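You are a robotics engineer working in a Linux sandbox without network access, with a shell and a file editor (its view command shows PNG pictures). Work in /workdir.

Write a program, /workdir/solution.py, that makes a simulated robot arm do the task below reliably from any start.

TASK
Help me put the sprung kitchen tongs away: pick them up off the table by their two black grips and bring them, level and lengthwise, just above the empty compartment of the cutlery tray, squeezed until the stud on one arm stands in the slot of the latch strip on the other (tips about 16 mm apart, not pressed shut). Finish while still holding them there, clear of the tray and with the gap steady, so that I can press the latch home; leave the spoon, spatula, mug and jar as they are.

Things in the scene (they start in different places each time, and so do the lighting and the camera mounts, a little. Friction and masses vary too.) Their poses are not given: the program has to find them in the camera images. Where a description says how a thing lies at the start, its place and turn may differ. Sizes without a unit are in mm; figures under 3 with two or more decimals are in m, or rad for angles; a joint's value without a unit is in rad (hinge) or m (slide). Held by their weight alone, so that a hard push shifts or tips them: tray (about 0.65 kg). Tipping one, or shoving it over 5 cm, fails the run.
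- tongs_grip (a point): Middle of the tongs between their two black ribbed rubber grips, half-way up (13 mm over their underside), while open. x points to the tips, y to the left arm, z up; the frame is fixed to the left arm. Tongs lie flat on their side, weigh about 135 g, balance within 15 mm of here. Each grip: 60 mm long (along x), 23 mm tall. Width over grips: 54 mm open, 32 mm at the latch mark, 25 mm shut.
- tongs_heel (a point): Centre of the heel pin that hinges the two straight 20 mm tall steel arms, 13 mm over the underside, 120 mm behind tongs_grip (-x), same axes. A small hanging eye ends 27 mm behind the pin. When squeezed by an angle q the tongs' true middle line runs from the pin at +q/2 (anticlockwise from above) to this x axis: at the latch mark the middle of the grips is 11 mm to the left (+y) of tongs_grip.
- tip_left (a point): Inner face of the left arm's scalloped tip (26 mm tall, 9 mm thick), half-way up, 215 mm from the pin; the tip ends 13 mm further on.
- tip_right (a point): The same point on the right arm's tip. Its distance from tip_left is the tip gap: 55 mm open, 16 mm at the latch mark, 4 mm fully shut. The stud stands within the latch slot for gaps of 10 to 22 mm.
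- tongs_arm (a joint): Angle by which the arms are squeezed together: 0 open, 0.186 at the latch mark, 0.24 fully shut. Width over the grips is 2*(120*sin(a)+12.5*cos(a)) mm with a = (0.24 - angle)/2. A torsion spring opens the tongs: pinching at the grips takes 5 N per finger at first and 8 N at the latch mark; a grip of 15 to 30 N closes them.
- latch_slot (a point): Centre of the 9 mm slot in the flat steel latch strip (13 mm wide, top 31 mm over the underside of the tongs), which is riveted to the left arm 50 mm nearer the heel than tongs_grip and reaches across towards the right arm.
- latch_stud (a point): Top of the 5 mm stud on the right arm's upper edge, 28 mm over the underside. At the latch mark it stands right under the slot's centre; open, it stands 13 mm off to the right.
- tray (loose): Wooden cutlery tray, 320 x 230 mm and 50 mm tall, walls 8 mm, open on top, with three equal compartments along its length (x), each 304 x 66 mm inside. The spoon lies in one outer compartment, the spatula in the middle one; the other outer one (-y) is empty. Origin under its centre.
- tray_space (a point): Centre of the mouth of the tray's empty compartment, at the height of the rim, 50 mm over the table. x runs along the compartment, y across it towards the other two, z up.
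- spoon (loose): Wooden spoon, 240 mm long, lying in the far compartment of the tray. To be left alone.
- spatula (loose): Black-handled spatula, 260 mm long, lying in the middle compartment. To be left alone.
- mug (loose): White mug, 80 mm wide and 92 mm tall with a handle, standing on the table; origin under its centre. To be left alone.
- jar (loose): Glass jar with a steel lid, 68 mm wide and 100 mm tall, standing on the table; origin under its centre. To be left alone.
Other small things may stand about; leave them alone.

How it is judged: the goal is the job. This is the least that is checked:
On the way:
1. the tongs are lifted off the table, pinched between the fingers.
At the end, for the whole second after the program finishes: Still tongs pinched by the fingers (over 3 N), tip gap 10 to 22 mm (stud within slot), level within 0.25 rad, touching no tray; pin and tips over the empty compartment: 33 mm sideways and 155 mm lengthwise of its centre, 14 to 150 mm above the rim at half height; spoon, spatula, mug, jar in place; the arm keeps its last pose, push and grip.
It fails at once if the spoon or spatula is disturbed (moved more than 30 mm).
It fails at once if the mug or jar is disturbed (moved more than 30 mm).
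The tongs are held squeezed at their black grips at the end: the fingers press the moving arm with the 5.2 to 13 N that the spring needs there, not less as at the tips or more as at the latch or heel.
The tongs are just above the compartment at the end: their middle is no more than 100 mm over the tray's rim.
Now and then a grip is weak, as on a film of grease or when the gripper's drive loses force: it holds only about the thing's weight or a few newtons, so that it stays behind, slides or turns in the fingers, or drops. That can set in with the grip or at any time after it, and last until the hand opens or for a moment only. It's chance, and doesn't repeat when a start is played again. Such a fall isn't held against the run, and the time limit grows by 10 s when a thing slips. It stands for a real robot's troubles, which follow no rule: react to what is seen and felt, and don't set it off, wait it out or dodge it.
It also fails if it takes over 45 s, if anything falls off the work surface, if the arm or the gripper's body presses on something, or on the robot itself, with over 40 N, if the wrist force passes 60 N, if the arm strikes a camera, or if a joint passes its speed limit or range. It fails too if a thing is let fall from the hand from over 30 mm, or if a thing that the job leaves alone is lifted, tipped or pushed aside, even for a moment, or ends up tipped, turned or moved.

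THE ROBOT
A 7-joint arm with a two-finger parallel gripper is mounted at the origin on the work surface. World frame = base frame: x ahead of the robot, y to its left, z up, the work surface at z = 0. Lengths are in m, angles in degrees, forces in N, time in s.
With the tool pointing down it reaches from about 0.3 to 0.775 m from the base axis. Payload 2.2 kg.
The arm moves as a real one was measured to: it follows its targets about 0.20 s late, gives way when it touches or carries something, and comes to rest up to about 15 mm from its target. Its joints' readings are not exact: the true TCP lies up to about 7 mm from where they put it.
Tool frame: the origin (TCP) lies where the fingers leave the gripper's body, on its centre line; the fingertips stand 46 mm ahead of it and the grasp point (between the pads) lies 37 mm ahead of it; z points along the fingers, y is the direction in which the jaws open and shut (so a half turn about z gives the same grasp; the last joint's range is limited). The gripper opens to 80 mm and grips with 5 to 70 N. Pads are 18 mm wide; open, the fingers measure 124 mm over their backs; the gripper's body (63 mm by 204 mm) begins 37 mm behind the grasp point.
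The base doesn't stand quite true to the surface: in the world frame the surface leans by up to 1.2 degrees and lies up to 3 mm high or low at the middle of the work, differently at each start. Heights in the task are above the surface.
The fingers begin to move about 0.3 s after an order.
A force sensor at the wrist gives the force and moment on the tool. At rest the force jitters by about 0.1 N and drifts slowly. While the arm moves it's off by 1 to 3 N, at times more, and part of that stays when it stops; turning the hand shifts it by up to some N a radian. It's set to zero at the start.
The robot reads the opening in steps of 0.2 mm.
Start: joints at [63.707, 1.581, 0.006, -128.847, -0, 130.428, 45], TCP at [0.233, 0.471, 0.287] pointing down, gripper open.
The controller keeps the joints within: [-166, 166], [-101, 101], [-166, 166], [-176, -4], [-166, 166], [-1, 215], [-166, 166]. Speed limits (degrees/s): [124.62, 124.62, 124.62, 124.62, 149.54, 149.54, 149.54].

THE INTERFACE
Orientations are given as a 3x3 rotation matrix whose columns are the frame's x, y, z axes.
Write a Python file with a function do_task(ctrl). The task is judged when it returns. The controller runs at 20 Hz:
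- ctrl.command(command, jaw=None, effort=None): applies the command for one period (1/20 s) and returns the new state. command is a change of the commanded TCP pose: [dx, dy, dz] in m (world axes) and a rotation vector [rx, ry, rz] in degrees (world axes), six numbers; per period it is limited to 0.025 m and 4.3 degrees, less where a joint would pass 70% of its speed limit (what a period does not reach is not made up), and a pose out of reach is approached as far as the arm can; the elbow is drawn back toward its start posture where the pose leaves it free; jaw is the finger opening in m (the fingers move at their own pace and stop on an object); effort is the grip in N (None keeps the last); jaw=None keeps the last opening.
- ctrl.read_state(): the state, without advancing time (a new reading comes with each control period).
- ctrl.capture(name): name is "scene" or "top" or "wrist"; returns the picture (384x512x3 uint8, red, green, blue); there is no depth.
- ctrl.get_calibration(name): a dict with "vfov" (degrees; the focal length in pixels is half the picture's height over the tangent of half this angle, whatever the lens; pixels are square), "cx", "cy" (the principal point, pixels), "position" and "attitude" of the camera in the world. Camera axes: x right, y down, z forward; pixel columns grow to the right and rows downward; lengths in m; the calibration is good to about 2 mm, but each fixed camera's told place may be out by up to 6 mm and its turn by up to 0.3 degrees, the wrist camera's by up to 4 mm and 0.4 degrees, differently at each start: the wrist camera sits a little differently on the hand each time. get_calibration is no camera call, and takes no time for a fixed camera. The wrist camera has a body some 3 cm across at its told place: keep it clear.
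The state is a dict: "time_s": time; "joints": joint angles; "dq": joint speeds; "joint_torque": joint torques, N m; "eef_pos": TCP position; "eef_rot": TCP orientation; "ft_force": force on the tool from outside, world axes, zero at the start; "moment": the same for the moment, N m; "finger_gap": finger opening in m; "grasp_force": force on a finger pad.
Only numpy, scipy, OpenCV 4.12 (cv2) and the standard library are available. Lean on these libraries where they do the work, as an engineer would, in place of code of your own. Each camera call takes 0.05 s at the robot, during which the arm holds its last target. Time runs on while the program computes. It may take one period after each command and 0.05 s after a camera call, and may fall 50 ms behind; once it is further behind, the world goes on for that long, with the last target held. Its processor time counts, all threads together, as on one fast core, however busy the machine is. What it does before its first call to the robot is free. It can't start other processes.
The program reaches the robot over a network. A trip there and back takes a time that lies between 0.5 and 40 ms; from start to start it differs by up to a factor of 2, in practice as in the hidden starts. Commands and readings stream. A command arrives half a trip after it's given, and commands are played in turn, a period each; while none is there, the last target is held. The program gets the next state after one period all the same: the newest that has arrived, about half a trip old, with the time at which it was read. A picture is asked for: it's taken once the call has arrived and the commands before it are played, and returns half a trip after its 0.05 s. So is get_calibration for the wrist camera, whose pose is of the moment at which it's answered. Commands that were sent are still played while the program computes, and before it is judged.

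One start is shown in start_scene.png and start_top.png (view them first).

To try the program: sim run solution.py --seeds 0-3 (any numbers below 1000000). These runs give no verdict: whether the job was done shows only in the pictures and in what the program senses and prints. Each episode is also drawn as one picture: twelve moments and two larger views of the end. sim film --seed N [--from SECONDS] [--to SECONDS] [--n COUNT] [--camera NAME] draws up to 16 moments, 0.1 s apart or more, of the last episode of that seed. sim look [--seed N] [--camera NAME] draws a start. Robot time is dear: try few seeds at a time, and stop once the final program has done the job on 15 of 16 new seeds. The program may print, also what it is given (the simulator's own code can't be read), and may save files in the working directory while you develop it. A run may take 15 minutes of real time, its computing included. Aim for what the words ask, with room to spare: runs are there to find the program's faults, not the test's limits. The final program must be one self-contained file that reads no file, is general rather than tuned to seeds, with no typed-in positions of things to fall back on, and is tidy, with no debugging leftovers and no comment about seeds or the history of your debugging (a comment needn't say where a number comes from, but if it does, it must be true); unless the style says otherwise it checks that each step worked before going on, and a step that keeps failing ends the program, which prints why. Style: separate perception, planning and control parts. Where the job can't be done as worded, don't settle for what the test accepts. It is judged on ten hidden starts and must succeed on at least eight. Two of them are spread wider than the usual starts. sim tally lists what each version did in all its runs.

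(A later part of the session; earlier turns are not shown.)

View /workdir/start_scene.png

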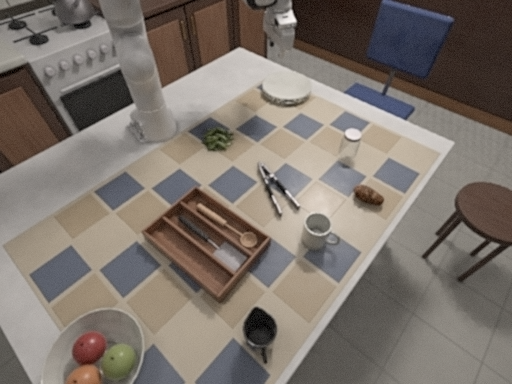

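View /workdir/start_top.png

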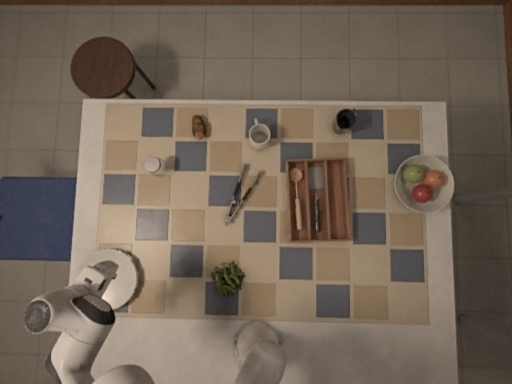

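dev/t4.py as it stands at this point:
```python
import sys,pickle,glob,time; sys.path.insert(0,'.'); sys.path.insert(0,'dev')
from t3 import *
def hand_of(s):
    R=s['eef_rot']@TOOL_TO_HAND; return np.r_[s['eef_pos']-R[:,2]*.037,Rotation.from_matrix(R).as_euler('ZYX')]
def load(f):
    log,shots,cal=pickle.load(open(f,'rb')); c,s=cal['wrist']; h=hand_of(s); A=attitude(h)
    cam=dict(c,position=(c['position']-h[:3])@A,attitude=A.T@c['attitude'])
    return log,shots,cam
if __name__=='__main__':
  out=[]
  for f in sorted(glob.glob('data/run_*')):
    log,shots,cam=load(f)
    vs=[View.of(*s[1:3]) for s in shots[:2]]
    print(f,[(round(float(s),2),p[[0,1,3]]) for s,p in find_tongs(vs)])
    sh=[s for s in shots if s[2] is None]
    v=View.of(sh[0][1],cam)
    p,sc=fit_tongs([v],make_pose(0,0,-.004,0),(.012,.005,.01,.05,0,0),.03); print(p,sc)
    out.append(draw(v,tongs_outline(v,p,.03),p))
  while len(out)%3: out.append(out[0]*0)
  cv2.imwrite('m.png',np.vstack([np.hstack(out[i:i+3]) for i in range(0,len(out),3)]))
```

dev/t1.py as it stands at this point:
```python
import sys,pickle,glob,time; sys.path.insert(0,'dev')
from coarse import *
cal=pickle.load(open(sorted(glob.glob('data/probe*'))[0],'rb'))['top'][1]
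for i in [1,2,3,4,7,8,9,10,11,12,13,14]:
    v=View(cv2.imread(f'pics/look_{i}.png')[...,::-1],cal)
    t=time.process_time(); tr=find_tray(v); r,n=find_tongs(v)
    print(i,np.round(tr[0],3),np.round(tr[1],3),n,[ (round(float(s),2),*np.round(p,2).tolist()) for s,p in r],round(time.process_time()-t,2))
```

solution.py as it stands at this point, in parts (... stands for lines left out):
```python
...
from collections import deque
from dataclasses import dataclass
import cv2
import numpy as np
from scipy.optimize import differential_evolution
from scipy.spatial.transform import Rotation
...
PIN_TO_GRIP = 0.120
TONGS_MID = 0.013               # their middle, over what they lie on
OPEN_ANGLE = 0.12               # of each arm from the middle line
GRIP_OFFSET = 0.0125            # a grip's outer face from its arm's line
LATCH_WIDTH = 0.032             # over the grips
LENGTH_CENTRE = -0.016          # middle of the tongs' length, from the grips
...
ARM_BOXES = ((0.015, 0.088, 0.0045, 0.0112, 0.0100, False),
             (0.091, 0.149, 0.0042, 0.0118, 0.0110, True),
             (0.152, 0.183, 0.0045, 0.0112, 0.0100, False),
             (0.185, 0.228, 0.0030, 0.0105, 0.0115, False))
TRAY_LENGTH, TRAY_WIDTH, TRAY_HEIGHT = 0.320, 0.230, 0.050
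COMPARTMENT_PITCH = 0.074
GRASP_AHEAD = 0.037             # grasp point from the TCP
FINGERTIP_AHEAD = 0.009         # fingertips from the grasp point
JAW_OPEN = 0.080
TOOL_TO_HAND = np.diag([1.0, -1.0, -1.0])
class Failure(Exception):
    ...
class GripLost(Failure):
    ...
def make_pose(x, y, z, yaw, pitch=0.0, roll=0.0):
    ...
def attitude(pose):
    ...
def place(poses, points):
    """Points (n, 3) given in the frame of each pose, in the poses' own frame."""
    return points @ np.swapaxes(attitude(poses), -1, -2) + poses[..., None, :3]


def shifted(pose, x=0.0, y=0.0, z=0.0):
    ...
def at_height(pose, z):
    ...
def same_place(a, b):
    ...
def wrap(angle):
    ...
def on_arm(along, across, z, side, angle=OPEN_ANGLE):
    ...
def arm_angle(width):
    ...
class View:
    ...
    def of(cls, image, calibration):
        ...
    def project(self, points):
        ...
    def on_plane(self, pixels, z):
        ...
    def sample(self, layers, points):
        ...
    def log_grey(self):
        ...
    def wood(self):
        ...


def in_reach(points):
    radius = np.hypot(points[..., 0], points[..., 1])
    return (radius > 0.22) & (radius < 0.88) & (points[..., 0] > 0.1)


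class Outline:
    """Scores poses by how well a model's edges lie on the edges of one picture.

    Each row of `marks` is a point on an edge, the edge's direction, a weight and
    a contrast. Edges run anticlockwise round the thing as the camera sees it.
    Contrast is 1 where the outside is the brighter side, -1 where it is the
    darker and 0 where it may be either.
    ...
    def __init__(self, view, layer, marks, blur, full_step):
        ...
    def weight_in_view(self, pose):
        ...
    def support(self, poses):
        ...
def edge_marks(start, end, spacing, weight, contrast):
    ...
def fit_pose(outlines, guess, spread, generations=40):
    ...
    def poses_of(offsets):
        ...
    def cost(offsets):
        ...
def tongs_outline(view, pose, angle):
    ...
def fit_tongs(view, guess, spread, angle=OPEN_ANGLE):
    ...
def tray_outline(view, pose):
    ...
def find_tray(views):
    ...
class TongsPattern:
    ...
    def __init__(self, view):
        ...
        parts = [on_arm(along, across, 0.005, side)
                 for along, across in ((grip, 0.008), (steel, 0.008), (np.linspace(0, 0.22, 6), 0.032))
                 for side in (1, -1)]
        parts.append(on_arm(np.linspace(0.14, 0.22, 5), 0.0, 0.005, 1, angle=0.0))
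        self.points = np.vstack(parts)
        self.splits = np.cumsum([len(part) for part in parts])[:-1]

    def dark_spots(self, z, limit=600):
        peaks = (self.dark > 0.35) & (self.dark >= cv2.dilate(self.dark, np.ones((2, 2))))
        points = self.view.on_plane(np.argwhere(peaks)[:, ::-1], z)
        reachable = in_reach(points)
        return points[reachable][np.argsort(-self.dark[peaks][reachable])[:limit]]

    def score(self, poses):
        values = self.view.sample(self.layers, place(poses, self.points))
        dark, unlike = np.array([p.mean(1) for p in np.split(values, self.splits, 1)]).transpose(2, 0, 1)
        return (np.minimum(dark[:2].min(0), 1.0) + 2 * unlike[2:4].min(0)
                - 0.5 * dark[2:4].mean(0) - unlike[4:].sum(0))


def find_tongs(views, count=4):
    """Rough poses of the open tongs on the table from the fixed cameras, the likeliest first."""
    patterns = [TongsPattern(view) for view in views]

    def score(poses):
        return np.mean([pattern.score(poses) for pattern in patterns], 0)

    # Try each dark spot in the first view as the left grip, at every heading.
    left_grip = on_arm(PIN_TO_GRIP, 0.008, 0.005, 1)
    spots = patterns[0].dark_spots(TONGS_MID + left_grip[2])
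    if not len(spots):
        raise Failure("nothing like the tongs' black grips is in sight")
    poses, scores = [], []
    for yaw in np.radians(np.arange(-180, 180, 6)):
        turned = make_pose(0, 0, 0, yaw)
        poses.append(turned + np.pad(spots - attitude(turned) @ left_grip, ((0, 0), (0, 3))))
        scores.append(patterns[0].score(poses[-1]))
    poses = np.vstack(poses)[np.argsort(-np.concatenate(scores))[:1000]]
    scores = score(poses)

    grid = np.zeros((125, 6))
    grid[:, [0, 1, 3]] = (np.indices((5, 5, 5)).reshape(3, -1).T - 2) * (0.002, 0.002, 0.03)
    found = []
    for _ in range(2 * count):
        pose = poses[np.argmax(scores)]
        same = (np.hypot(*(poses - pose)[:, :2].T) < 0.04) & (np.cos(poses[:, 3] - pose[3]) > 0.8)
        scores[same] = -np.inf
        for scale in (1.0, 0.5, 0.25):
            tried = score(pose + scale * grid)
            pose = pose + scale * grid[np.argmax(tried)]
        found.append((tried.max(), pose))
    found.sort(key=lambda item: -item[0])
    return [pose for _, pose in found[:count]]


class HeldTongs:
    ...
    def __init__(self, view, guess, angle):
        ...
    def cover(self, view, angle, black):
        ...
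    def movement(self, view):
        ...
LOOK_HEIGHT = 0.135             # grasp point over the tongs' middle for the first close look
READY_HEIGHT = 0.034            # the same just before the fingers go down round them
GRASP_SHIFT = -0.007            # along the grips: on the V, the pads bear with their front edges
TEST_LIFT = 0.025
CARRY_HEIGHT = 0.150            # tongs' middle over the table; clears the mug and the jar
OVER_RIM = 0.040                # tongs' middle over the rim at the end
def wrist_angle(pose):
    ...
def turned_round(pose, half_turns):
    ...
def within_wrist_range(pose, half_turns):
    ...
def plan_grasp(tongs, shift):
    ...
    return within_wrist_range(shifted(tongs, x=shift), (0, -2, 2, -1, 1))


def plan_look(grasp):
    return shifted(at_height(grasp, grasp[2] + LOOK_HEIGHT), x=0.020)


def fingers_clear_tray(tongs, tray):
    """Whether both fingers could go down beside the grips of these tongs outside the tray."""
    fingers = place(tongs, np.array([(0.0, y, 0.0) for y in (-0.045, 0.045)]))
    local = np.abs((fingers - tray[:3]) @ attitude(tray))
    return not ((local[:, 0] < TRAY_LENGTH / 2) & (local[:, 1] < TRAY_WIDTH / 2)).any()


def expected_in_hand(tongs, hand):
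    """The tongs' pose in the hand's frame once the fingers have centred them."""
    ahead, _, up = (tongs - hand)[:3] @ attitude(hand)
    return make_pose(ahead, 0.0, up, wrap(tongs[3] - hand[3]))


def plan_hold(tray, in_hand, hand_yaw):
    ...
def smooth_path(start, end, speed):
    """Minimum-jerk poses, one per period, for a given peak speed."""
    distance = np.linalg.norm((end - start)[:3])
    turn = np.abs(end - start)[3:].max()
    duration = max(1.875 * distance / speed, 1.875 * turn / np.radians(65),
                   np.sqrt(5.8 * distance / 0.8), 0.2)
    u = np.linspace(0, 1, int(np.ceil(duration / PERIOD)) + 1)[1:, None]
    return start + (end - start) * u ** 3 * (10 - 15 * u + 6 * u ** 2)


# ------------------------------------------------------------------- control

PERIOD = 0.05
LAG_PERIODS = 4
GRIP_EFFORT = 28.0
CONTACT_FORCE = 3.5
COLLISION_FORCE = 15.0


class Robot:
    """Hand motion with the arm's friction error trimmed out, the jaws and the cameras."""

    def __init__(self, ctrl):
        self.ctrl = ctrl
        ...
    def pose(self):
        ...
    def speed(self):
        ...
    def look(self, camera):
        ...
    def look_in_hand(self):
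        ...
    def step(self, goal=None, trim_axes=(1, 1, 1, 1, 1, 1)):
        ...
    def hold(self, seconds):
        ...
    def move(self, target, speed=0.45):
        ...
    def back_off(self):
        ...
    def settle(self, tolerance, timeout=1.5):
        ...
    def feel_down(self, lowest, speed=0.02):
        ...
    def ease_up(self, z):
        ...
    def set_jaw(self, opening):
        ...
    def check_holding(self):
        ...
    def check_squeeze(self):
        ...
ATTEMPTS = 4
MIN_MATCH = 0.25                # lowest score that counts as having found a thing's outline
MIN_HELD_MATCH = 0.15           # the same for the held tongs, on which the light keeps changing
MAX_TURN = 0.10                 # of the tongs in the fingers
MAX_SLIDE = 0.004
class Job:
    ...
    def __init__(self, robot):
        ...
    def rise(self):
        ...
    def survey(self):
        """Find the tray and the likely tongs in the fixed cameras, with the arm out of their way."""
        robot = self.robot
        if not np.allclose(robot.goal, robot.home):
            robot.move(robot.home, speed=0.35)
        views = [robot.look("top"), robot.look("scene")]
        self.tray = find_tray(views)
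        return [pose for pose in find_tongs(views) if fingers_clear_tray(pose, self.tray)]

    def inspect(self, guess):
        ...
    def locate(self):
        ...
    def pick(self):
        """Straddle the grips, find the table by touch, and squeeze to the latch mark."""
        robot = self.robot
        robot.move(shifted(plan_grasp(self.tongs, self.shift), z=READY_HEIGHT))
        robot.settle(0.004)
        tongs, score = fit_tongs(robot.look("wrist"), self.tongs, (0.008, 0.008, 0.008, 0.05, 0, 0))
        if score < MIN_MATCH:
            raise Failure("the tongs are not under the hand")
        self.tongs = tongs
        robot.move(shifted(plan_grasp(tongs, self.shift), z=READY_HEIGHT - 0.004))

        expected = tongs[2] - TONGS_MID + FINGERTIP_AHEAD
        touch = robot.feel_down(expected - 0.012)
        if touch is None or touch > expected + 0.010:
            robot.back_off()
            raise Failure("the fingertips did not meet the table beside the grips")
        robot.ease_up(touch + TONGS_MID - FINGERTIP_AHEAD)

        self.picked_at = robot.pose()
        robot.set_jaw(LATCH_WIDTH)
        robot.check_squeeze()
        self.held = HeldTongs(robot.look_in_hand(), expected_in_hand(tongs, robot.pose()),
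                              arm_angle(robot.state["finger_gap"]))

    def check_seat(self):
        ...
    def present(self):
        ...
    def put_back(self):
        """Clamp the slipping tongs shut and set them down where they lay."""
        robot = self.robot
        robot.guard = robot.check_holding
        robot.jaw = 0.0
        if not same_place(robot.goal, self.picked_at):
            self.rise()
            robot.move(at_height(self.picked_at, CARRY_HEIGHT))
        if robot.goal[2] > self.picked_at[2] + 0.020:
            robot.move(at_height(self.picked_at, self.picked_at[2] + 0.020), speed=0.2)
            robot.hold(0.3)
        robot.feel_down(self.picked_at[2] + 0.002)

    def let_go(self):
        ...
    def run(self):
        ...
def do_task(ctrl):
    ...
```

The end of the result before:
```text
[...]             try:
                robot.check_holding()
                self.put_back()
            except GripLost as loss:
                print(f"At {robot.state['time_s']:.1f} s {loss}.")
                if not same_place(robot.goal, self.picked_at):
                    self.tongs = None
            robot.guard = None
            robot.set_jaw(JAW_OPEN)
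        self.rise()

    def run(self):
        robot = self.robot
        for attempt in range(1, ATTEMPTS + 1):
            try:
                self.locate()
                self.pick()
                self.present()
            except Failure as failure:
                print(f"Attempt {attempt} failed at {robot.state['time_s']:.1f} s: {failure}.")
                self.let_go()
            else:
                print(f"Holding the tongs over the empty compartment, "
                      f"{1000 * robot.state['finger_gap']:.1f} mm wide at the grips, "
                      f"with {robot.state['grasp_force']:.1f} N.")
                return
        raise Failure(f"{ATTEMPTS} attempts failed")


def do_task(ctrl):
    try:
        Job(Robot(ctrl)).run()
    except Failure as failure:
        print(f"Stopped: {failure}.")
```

```bash
cd /workdir; python3 - <<'E'
s=open('solution.py').read()
s=s.replace("robot.set_jaw(LATCH_WIDTH)","robot.set_jaw(LATCH_WIDTH - JAW_GIVE)").replace("GRIP_EFFORT = 28.0\n","GRIP_EFFORT = 28.0\nJAW_GIVE = 0.0005               # of the fingers and pads against the tongs' spring\nJAW_CLAMP = 0.018               # narrower than the shut tongs\n")
s=s.replace("robot.jaw = 0.0\n","robot.jaw = JAW_CLAMP\n")
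s=s.replace("    return [pose for _, pose in found[:count]]","    return [pose for value, pose in found[:count] if value > 0.4]")
s=s.replace("(radius > 0.22) & (radius < 0.88)","(radius > 0.25) & (radius < 0.88)")
s=s.replace('''in the poses' own frame."""''','''in the frame the poses are given in."""''')
open('solution.py','w').write(s)
E
(cat solution.py dev/rec.py; echo "def plan_grasp(tongs, shift): return within_wrist_range(shifted(tongs, x=shift), (1,-1,0))") > dev/run.py; sim run dev/run.py --seeds 1
mkdir -p looks; for s in $(seq 100 159); do f=$(sim look --seed $s --camera top | cut -d' ' -f2); mv $f looks/$s.png; done
cat > dev/t7.py <<'E'
import sys; sys.path.insert(0,'dev')
from t4 import *
cal=pickle.load(open(sorted(glob.glob('data/probe*'))[0],'rb'))['top'][1]
out=[]
for f in sorted(glob.glob('looks/*.png')):
    im=cv2.imread(f); v=View.of(im[...,::-1],cal)
    try: tr=find_tray([v])
    except Failure as e: print(f,e); tr=make_pose(0,0,0,0)
    c=find_tongs([v]); k=2
    o=cv2.resize(im,None,fx=k,fy=k)
    cv2.polylines(o,[(v.project(place(tr,np.array([(.152,-.041,.05),(.152,-.107,.05),(-.152,-.107,.05),(-.152,-.041,.05)])))*k+.5).astype(int)],True,(0,255,0))
    if c: cv2.arrowedLine(o,*[tuple(p.tolist()) for p in (v.project(place(c[0],np.array([(0,0,0),(.11,0,0)])))*k).astype(int)],(0,0,255),2)
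    o=cv2.resize(o[190:600,220:820],(300,205),interpolation=cv2.INTER_AREA); cv2.putText(o,f[6:9],(2,200),0,.5,(255,255,255)); out.append(o)
cv2.imwrite('m.png',np.vstack([np.hstack(out[i:i+6]) for i in range(0,60,6)]))
E
OMP_NUM_THREADS=1 python3 dev/t7.py; ls -t pics | head -2
```

View /workdir/m.png

```text
seed 1: ran (17.48 s, 0.53 s of it while the program computed)
  peaks (forces smoothed over 0.04 s; joint_speed as a share of its limit): {'wrist_N': 6.69, 'joint_speed': 0.7}
  printed:
       fit [0.03 0.03] [0.5816 0.131  0.     0.2215 0.    ] 0.63
       fit [0.04  0.025] [ 0.4875 -0.2511  0.0108 -0.4802  0.    ] 0.41
       fit [0.04  0.025] [ 0.4878 -0.2532  0.0112  2.468   0.    ] 0.16
       fit [0.008 0.008] [ 0.488  -0.2478  0.0169 -0.4821  0.    ] 0.44
       fit [0.006 0.005] [-0.013   0.0027  0.0017  3.1224  0.    ] 0.39
       fit [0.012 0.   ] [0. 0. 0. 0. 0.] 0.66
       fit [0.012 0.   ] [-0.0002  0.     -0.0002  0.     -0.0017] 0.58
       fit [0.012 0.   ] [-0.0002  0.     -0.0001  0.      0.0081] 0.44
       fit [0.012 0.   ] [-0.0001  0.      0.      0.      0.0055] 0.39
    Holding the tongs over the empty compartment, 31.8 mm wide at the grips, with 8.7 N.
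    data/run_13881474.pkl
seed 1 drawn, picture: /workdir/pics/film_17_1.png
1 run
film_17_1.png
film_16_14.png
```

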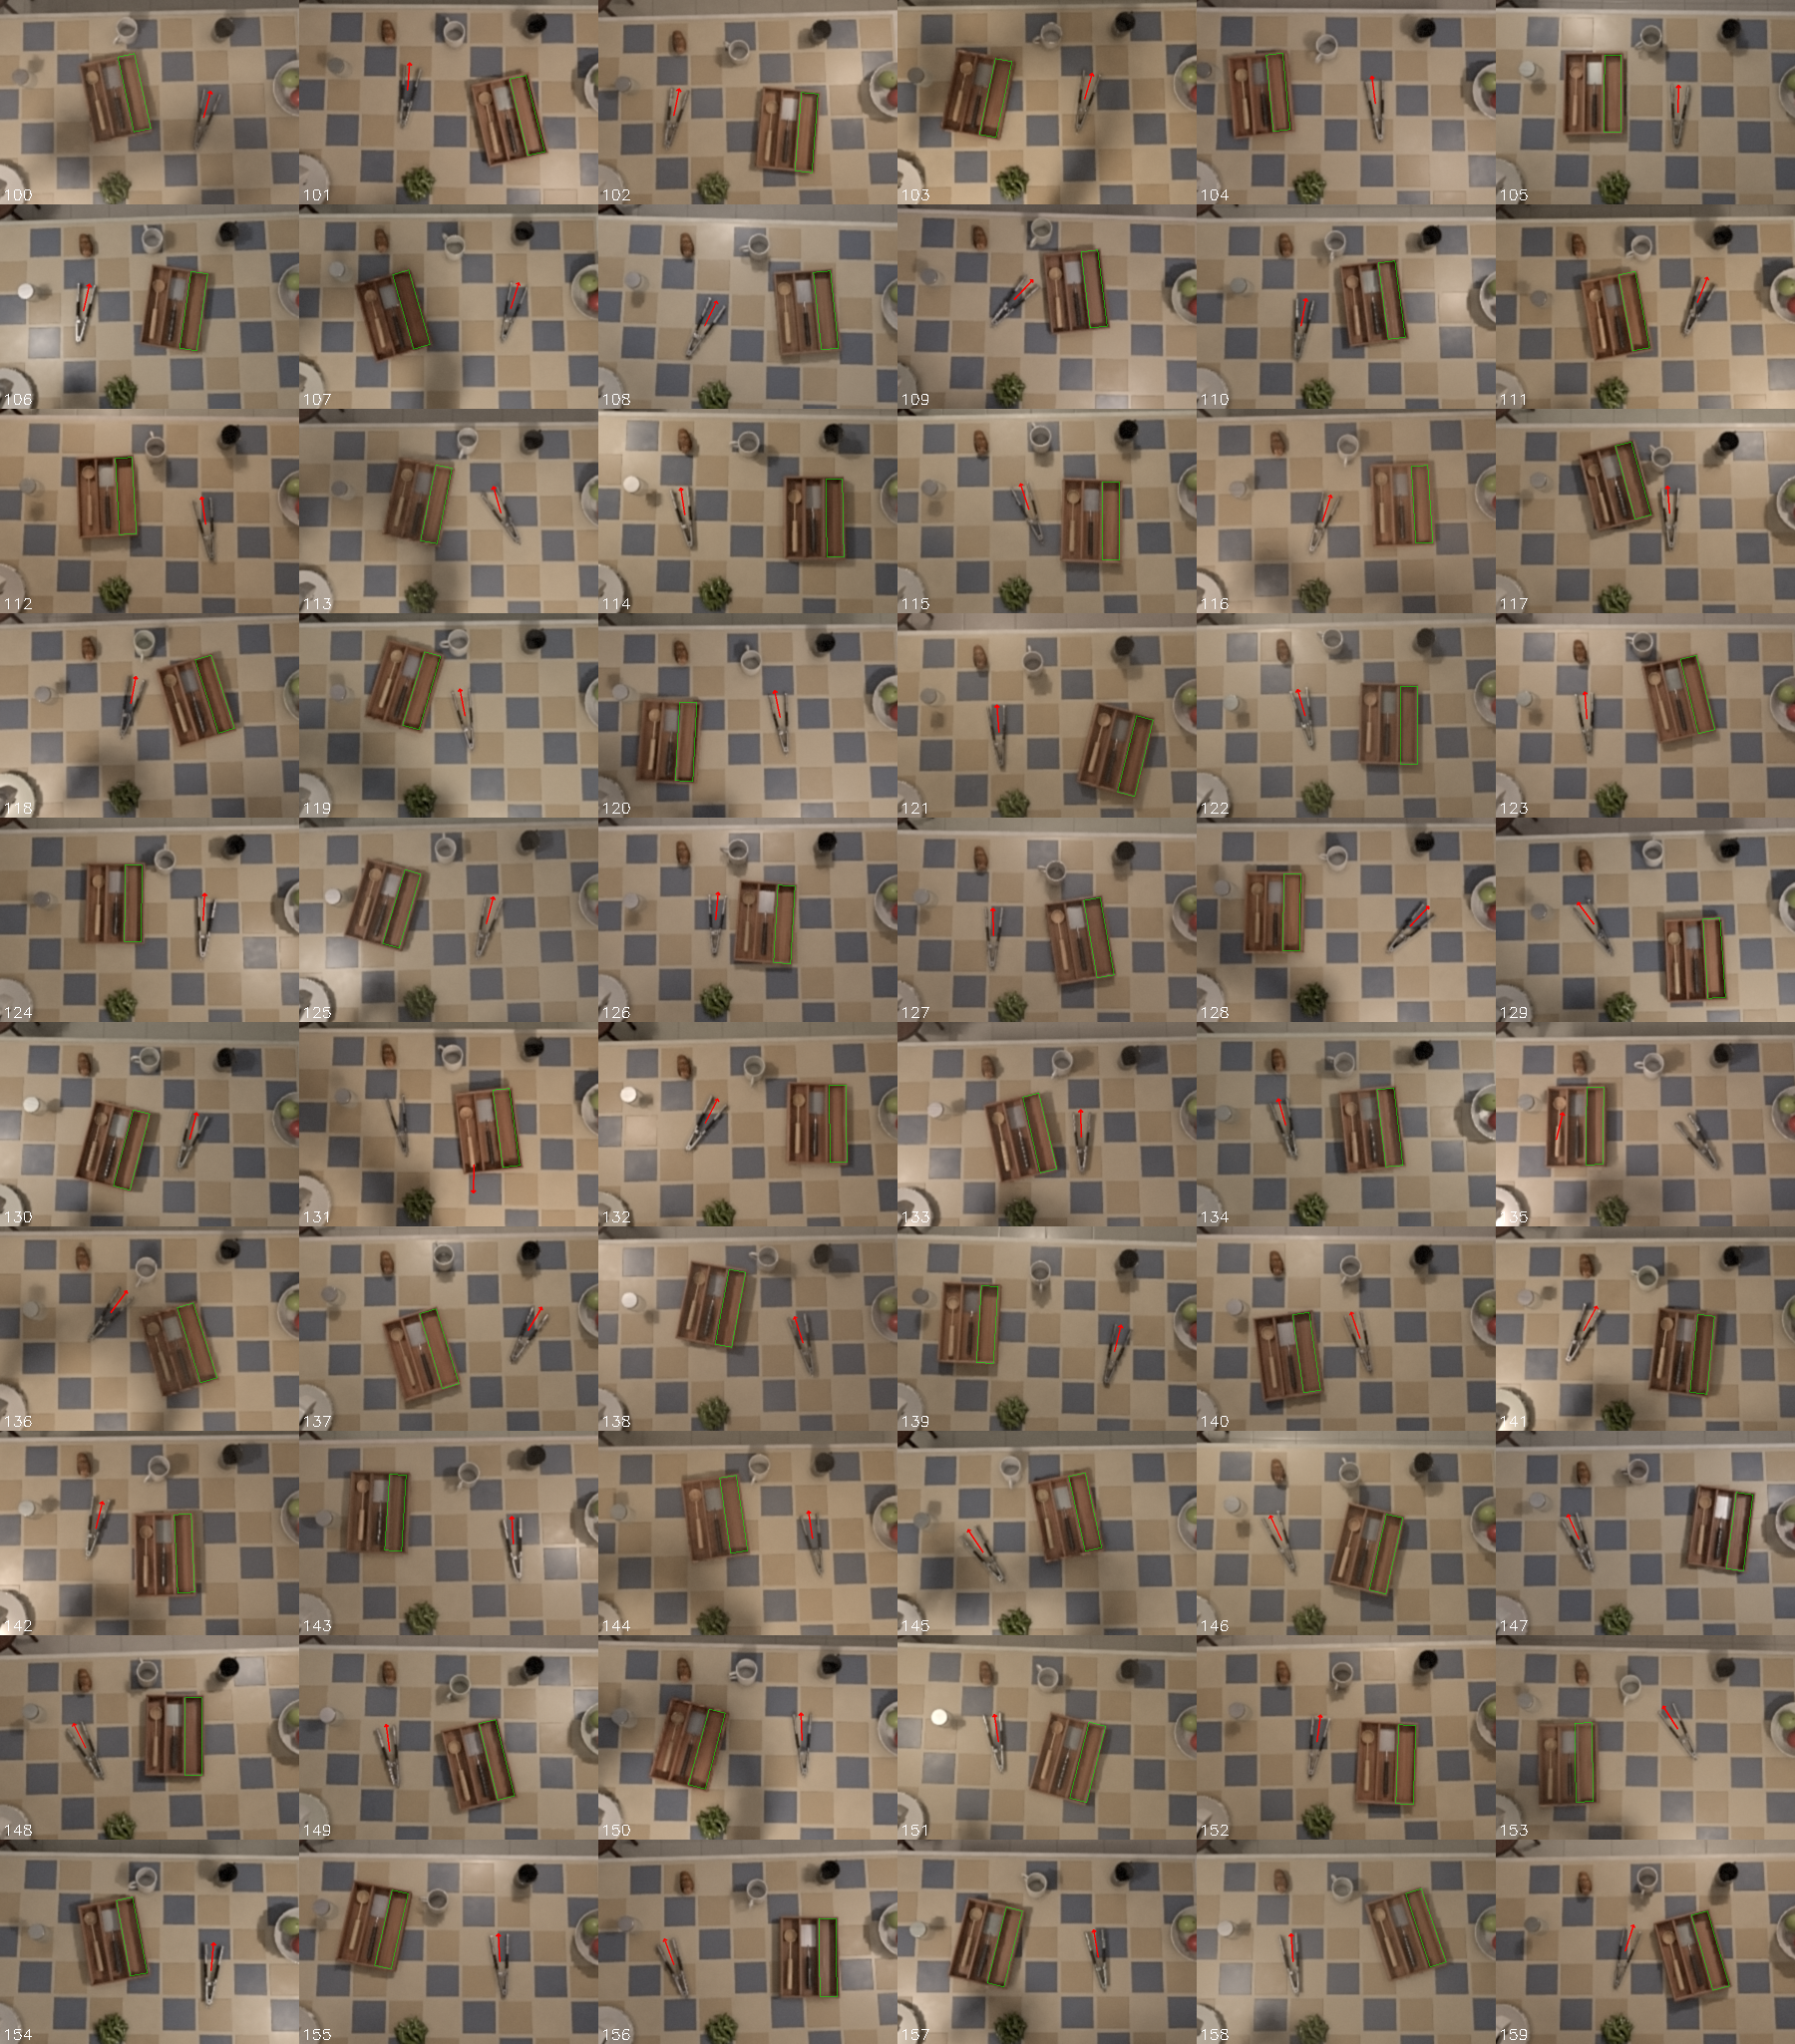

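View /workdir/pics/film_17_1.png

```bash
cd /workdir; python3 - <<'E'
s=open('solution.py').read()
a=s.index("def fingers_clear_tray"); b=s.index("def expected_in_hand"); s=s[:a]+s[b:]
s=s.replace("[pose for pose in find_tongs(views) if fingers_clear_tray(pose, self.tray)]","find_tongs(views, self.tray)")
s=s.replace("def find_tongs(views, count=4):","def find_tongs(views, tray, count=3):")
s=s.replace('''    spots = patterns[0].dark_spots(TONGS_MID + left_grip[2])
''','''    spots = patterns[0].dark_spots(TONGS_MID + left_grip[2], tray)
''')
s=s.replace('''    def dark_spots(self, z, limit=600):
''','''    def dark_spots(self, z, tray, limit=600):
        """The darkest narrow spots that are in reach and outside the tray, as points at height z."""
''').replace('''        reachable = in_reach(points)
        return points[reachable][np.argsort(-self.dark[peaks][reachable])[:limit]]''','''        wanted = in_reach(points) & ~near_tray(points, tray, 0.010)
        return points[wanted][np.argsort(-self.dark[peaks][wanted])[:limit]]''')
s=s.replace('''class Outline:''','''def near_tray(points, tray, margin):
    local = np.abs((points - tray[:3]) @ attitude(tray))
    return (local[..., 0] < TRAY_LENGTH / 2 + margin) & (local[..., 1] < TRAY_WIDTH / 2 + margin)


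class Outline:''')
s=s.replace("if value > 0.4]","if value > 0.3]")
s=s.replace("    turn = np.abs(end - start)[3:].max()\n","    turn = max(np.abs(end - start)[3:].max(), 0.75 * abs(wrist_angle(end) - wrist_angle(start)))\n")
open('solution.py','w').write(s)
E
sed -i 's/c=find_tongs(\[v\])/c=find_tongs([v],tr); print(f[6:9],np.round(c[0][[0,1,3]],2) if c else None,len(c),end="; ")/' dev/t7.py; OMP_NUM_THREADS=1 python3 dev/t7.py
python3 -c "
import pickle,cv2
l,s,c=pickle.load(open('data/run_13881474.pkl','rb')); cv2.imwrite('m2.png',cv2.resize(s[-1][1][...,::-1],None,fx=2,fy=2,interpolation=cv2.INTER_CUBIC))"
```

View /workdir/m2.png

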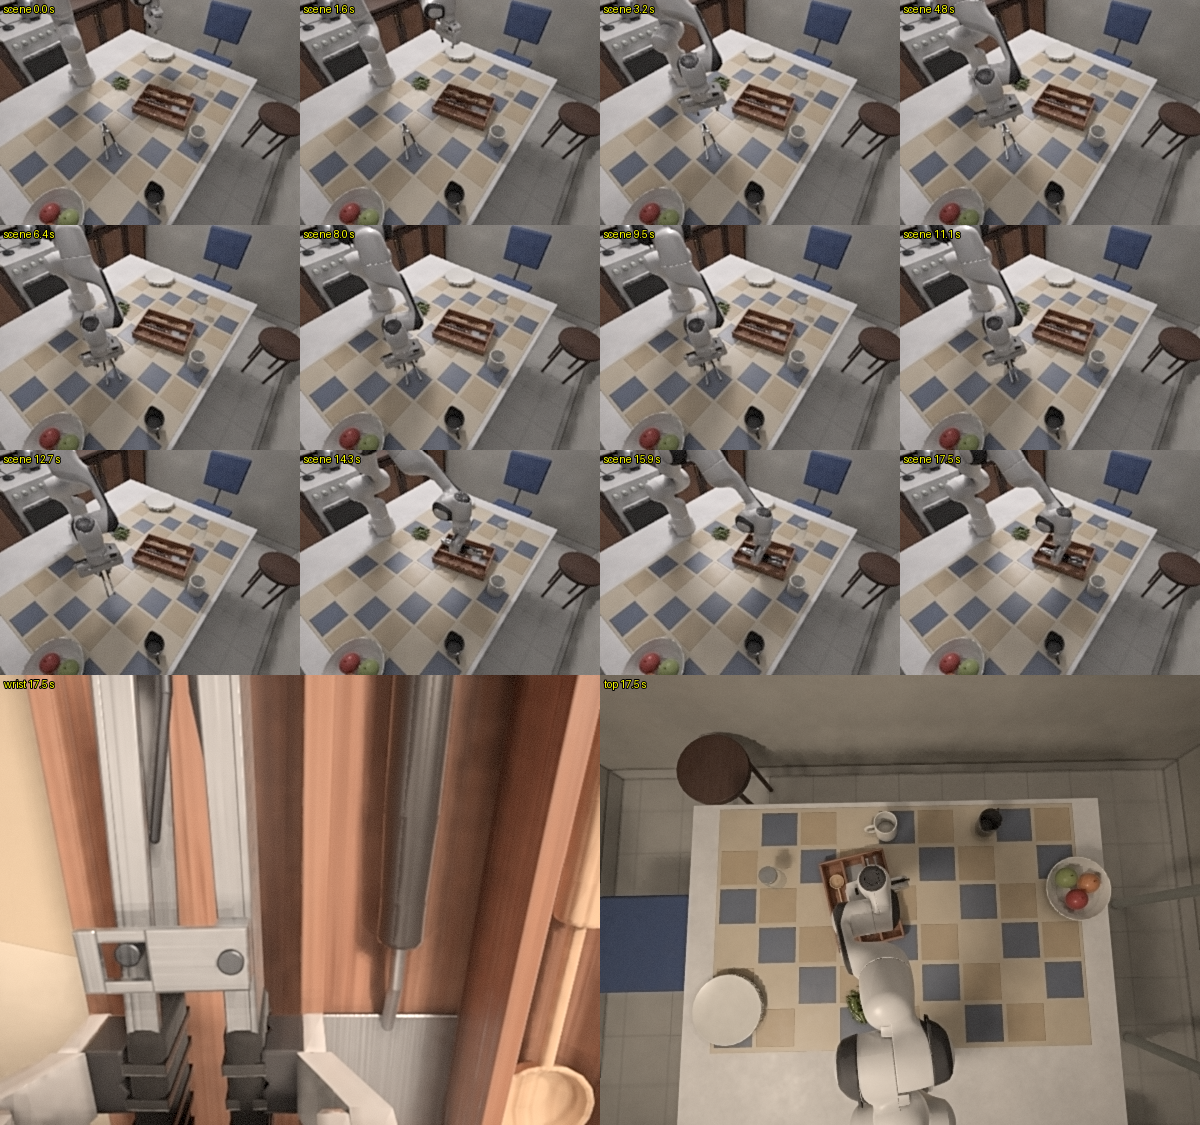

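```text
100 [ 0.5  -0.22 -0.3 ] 2; 101 [ 0.62  0.16 -0.08] 3; 102 [ 0.52  0.29 -0.19] 3; 103 [ 0.57 -0.16 -0.31] 3; 104 [ 0.56 -0.12  0.1 ] 3; 105 [ 0.52 -0.14 -0.05] 3; 106 [ 0.55  0.26 -0.21] 3; 107 [ 0.55 -0.26 -0.34] 3; 108 [ 0.49  0.17 -0.48] 3; 109 [ 0.6   0.13 -0.78] 3; 110 [ 0.49  0.18 -0.19] 3; 111 [ 0.58 -0.22 -0.42] 3; 112 [ 0.51 -0.23  0.1 ] 3; 113 [ 0.55 -0.22  0.24] 2; 114 [0.56 0.25 0.16] 3; 115 [0.57 0.07 0.31] 3; 116 [ 0.53  0.09 -0.32] 3; 117 [ 0.55 -0.1   0.04] 3; 118 [ 0.62  0.07 -0.22] 3; 119 [ 0.56 -0.07  0.16] 3; 120 [ 0.56 -0.13  0.16] 3; 121 [0.5  0.19 0.07] 3; 122 [0.57 0.16 0.26] 3; 123 [0.56 0.23 0.08] 3; 124 [ 0.56 -0.22 -0.09] 3; 125 [ 0.55 -0.16 -0.29] 3; 126 [ 0.57  0.12 -0.1 ] 3; 127 [0.51 0.21 0.01] 3; 128 [ 0.54 -0.26 -0.79] 3; 129 [0.55 0.2  0.63] 3; 130 [ 0.5  -0.17 -0.29] 3; 131 [0.58 0.2  0.13] 3; 132 [ 0.57  0.17 -0.5 ] 3; 133 [ 0.51 -0.14  0.  ] 3; 134 [0.57 0.24 0.28] 3; 135 [ 0.5  -0.22 -2.18] 3; 136 [ 0.63  0.15 -0.65] 3; 137 [ 0.55 -0.33 -0.58] 3; 138 [ 0.5  -0.23  0.28] 3; 139 [ 0.47 -0.27 -0.29] 3; 140 [ 0.53 -0.06  0.3 ] 3; 141 [ 0.56  0.24 -0.52] 3; 142 [ 0.59  0.21 -0.24] 3; 143 [ 0.52 -0.26  0.02] 3; 144 [ 0.54 -0.27  0.11] 3; 145 [0.49 0.25 0.58] 3; 146 [0.54 0.26 0.43] 3; 147 [0.55 0.26 0.41] 3; 148 [0.53 0.25 0.46] 3; 149 [0.51 0.23 0.14] 3; 150 [ 0.55 -0.22 -0.01] 3; 151 [0.55 0.19 0.15] 3; 152 [ 0.55  0.11 -0.16] 3; 153 [ 0.6  -0.14  0.55] 3; 154 [ 0.45 -0.25 -0.15] 3; 155 [ 0.48 -0.21  0.03] 3; 156 [0.48 0.29 0.37] 3; 157 [ 0.5  -0.21  0.12] 3; 158 [0.49 0.21 0.07] 3; 159 [ 0.53  0.08 -0.33] 3;
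```

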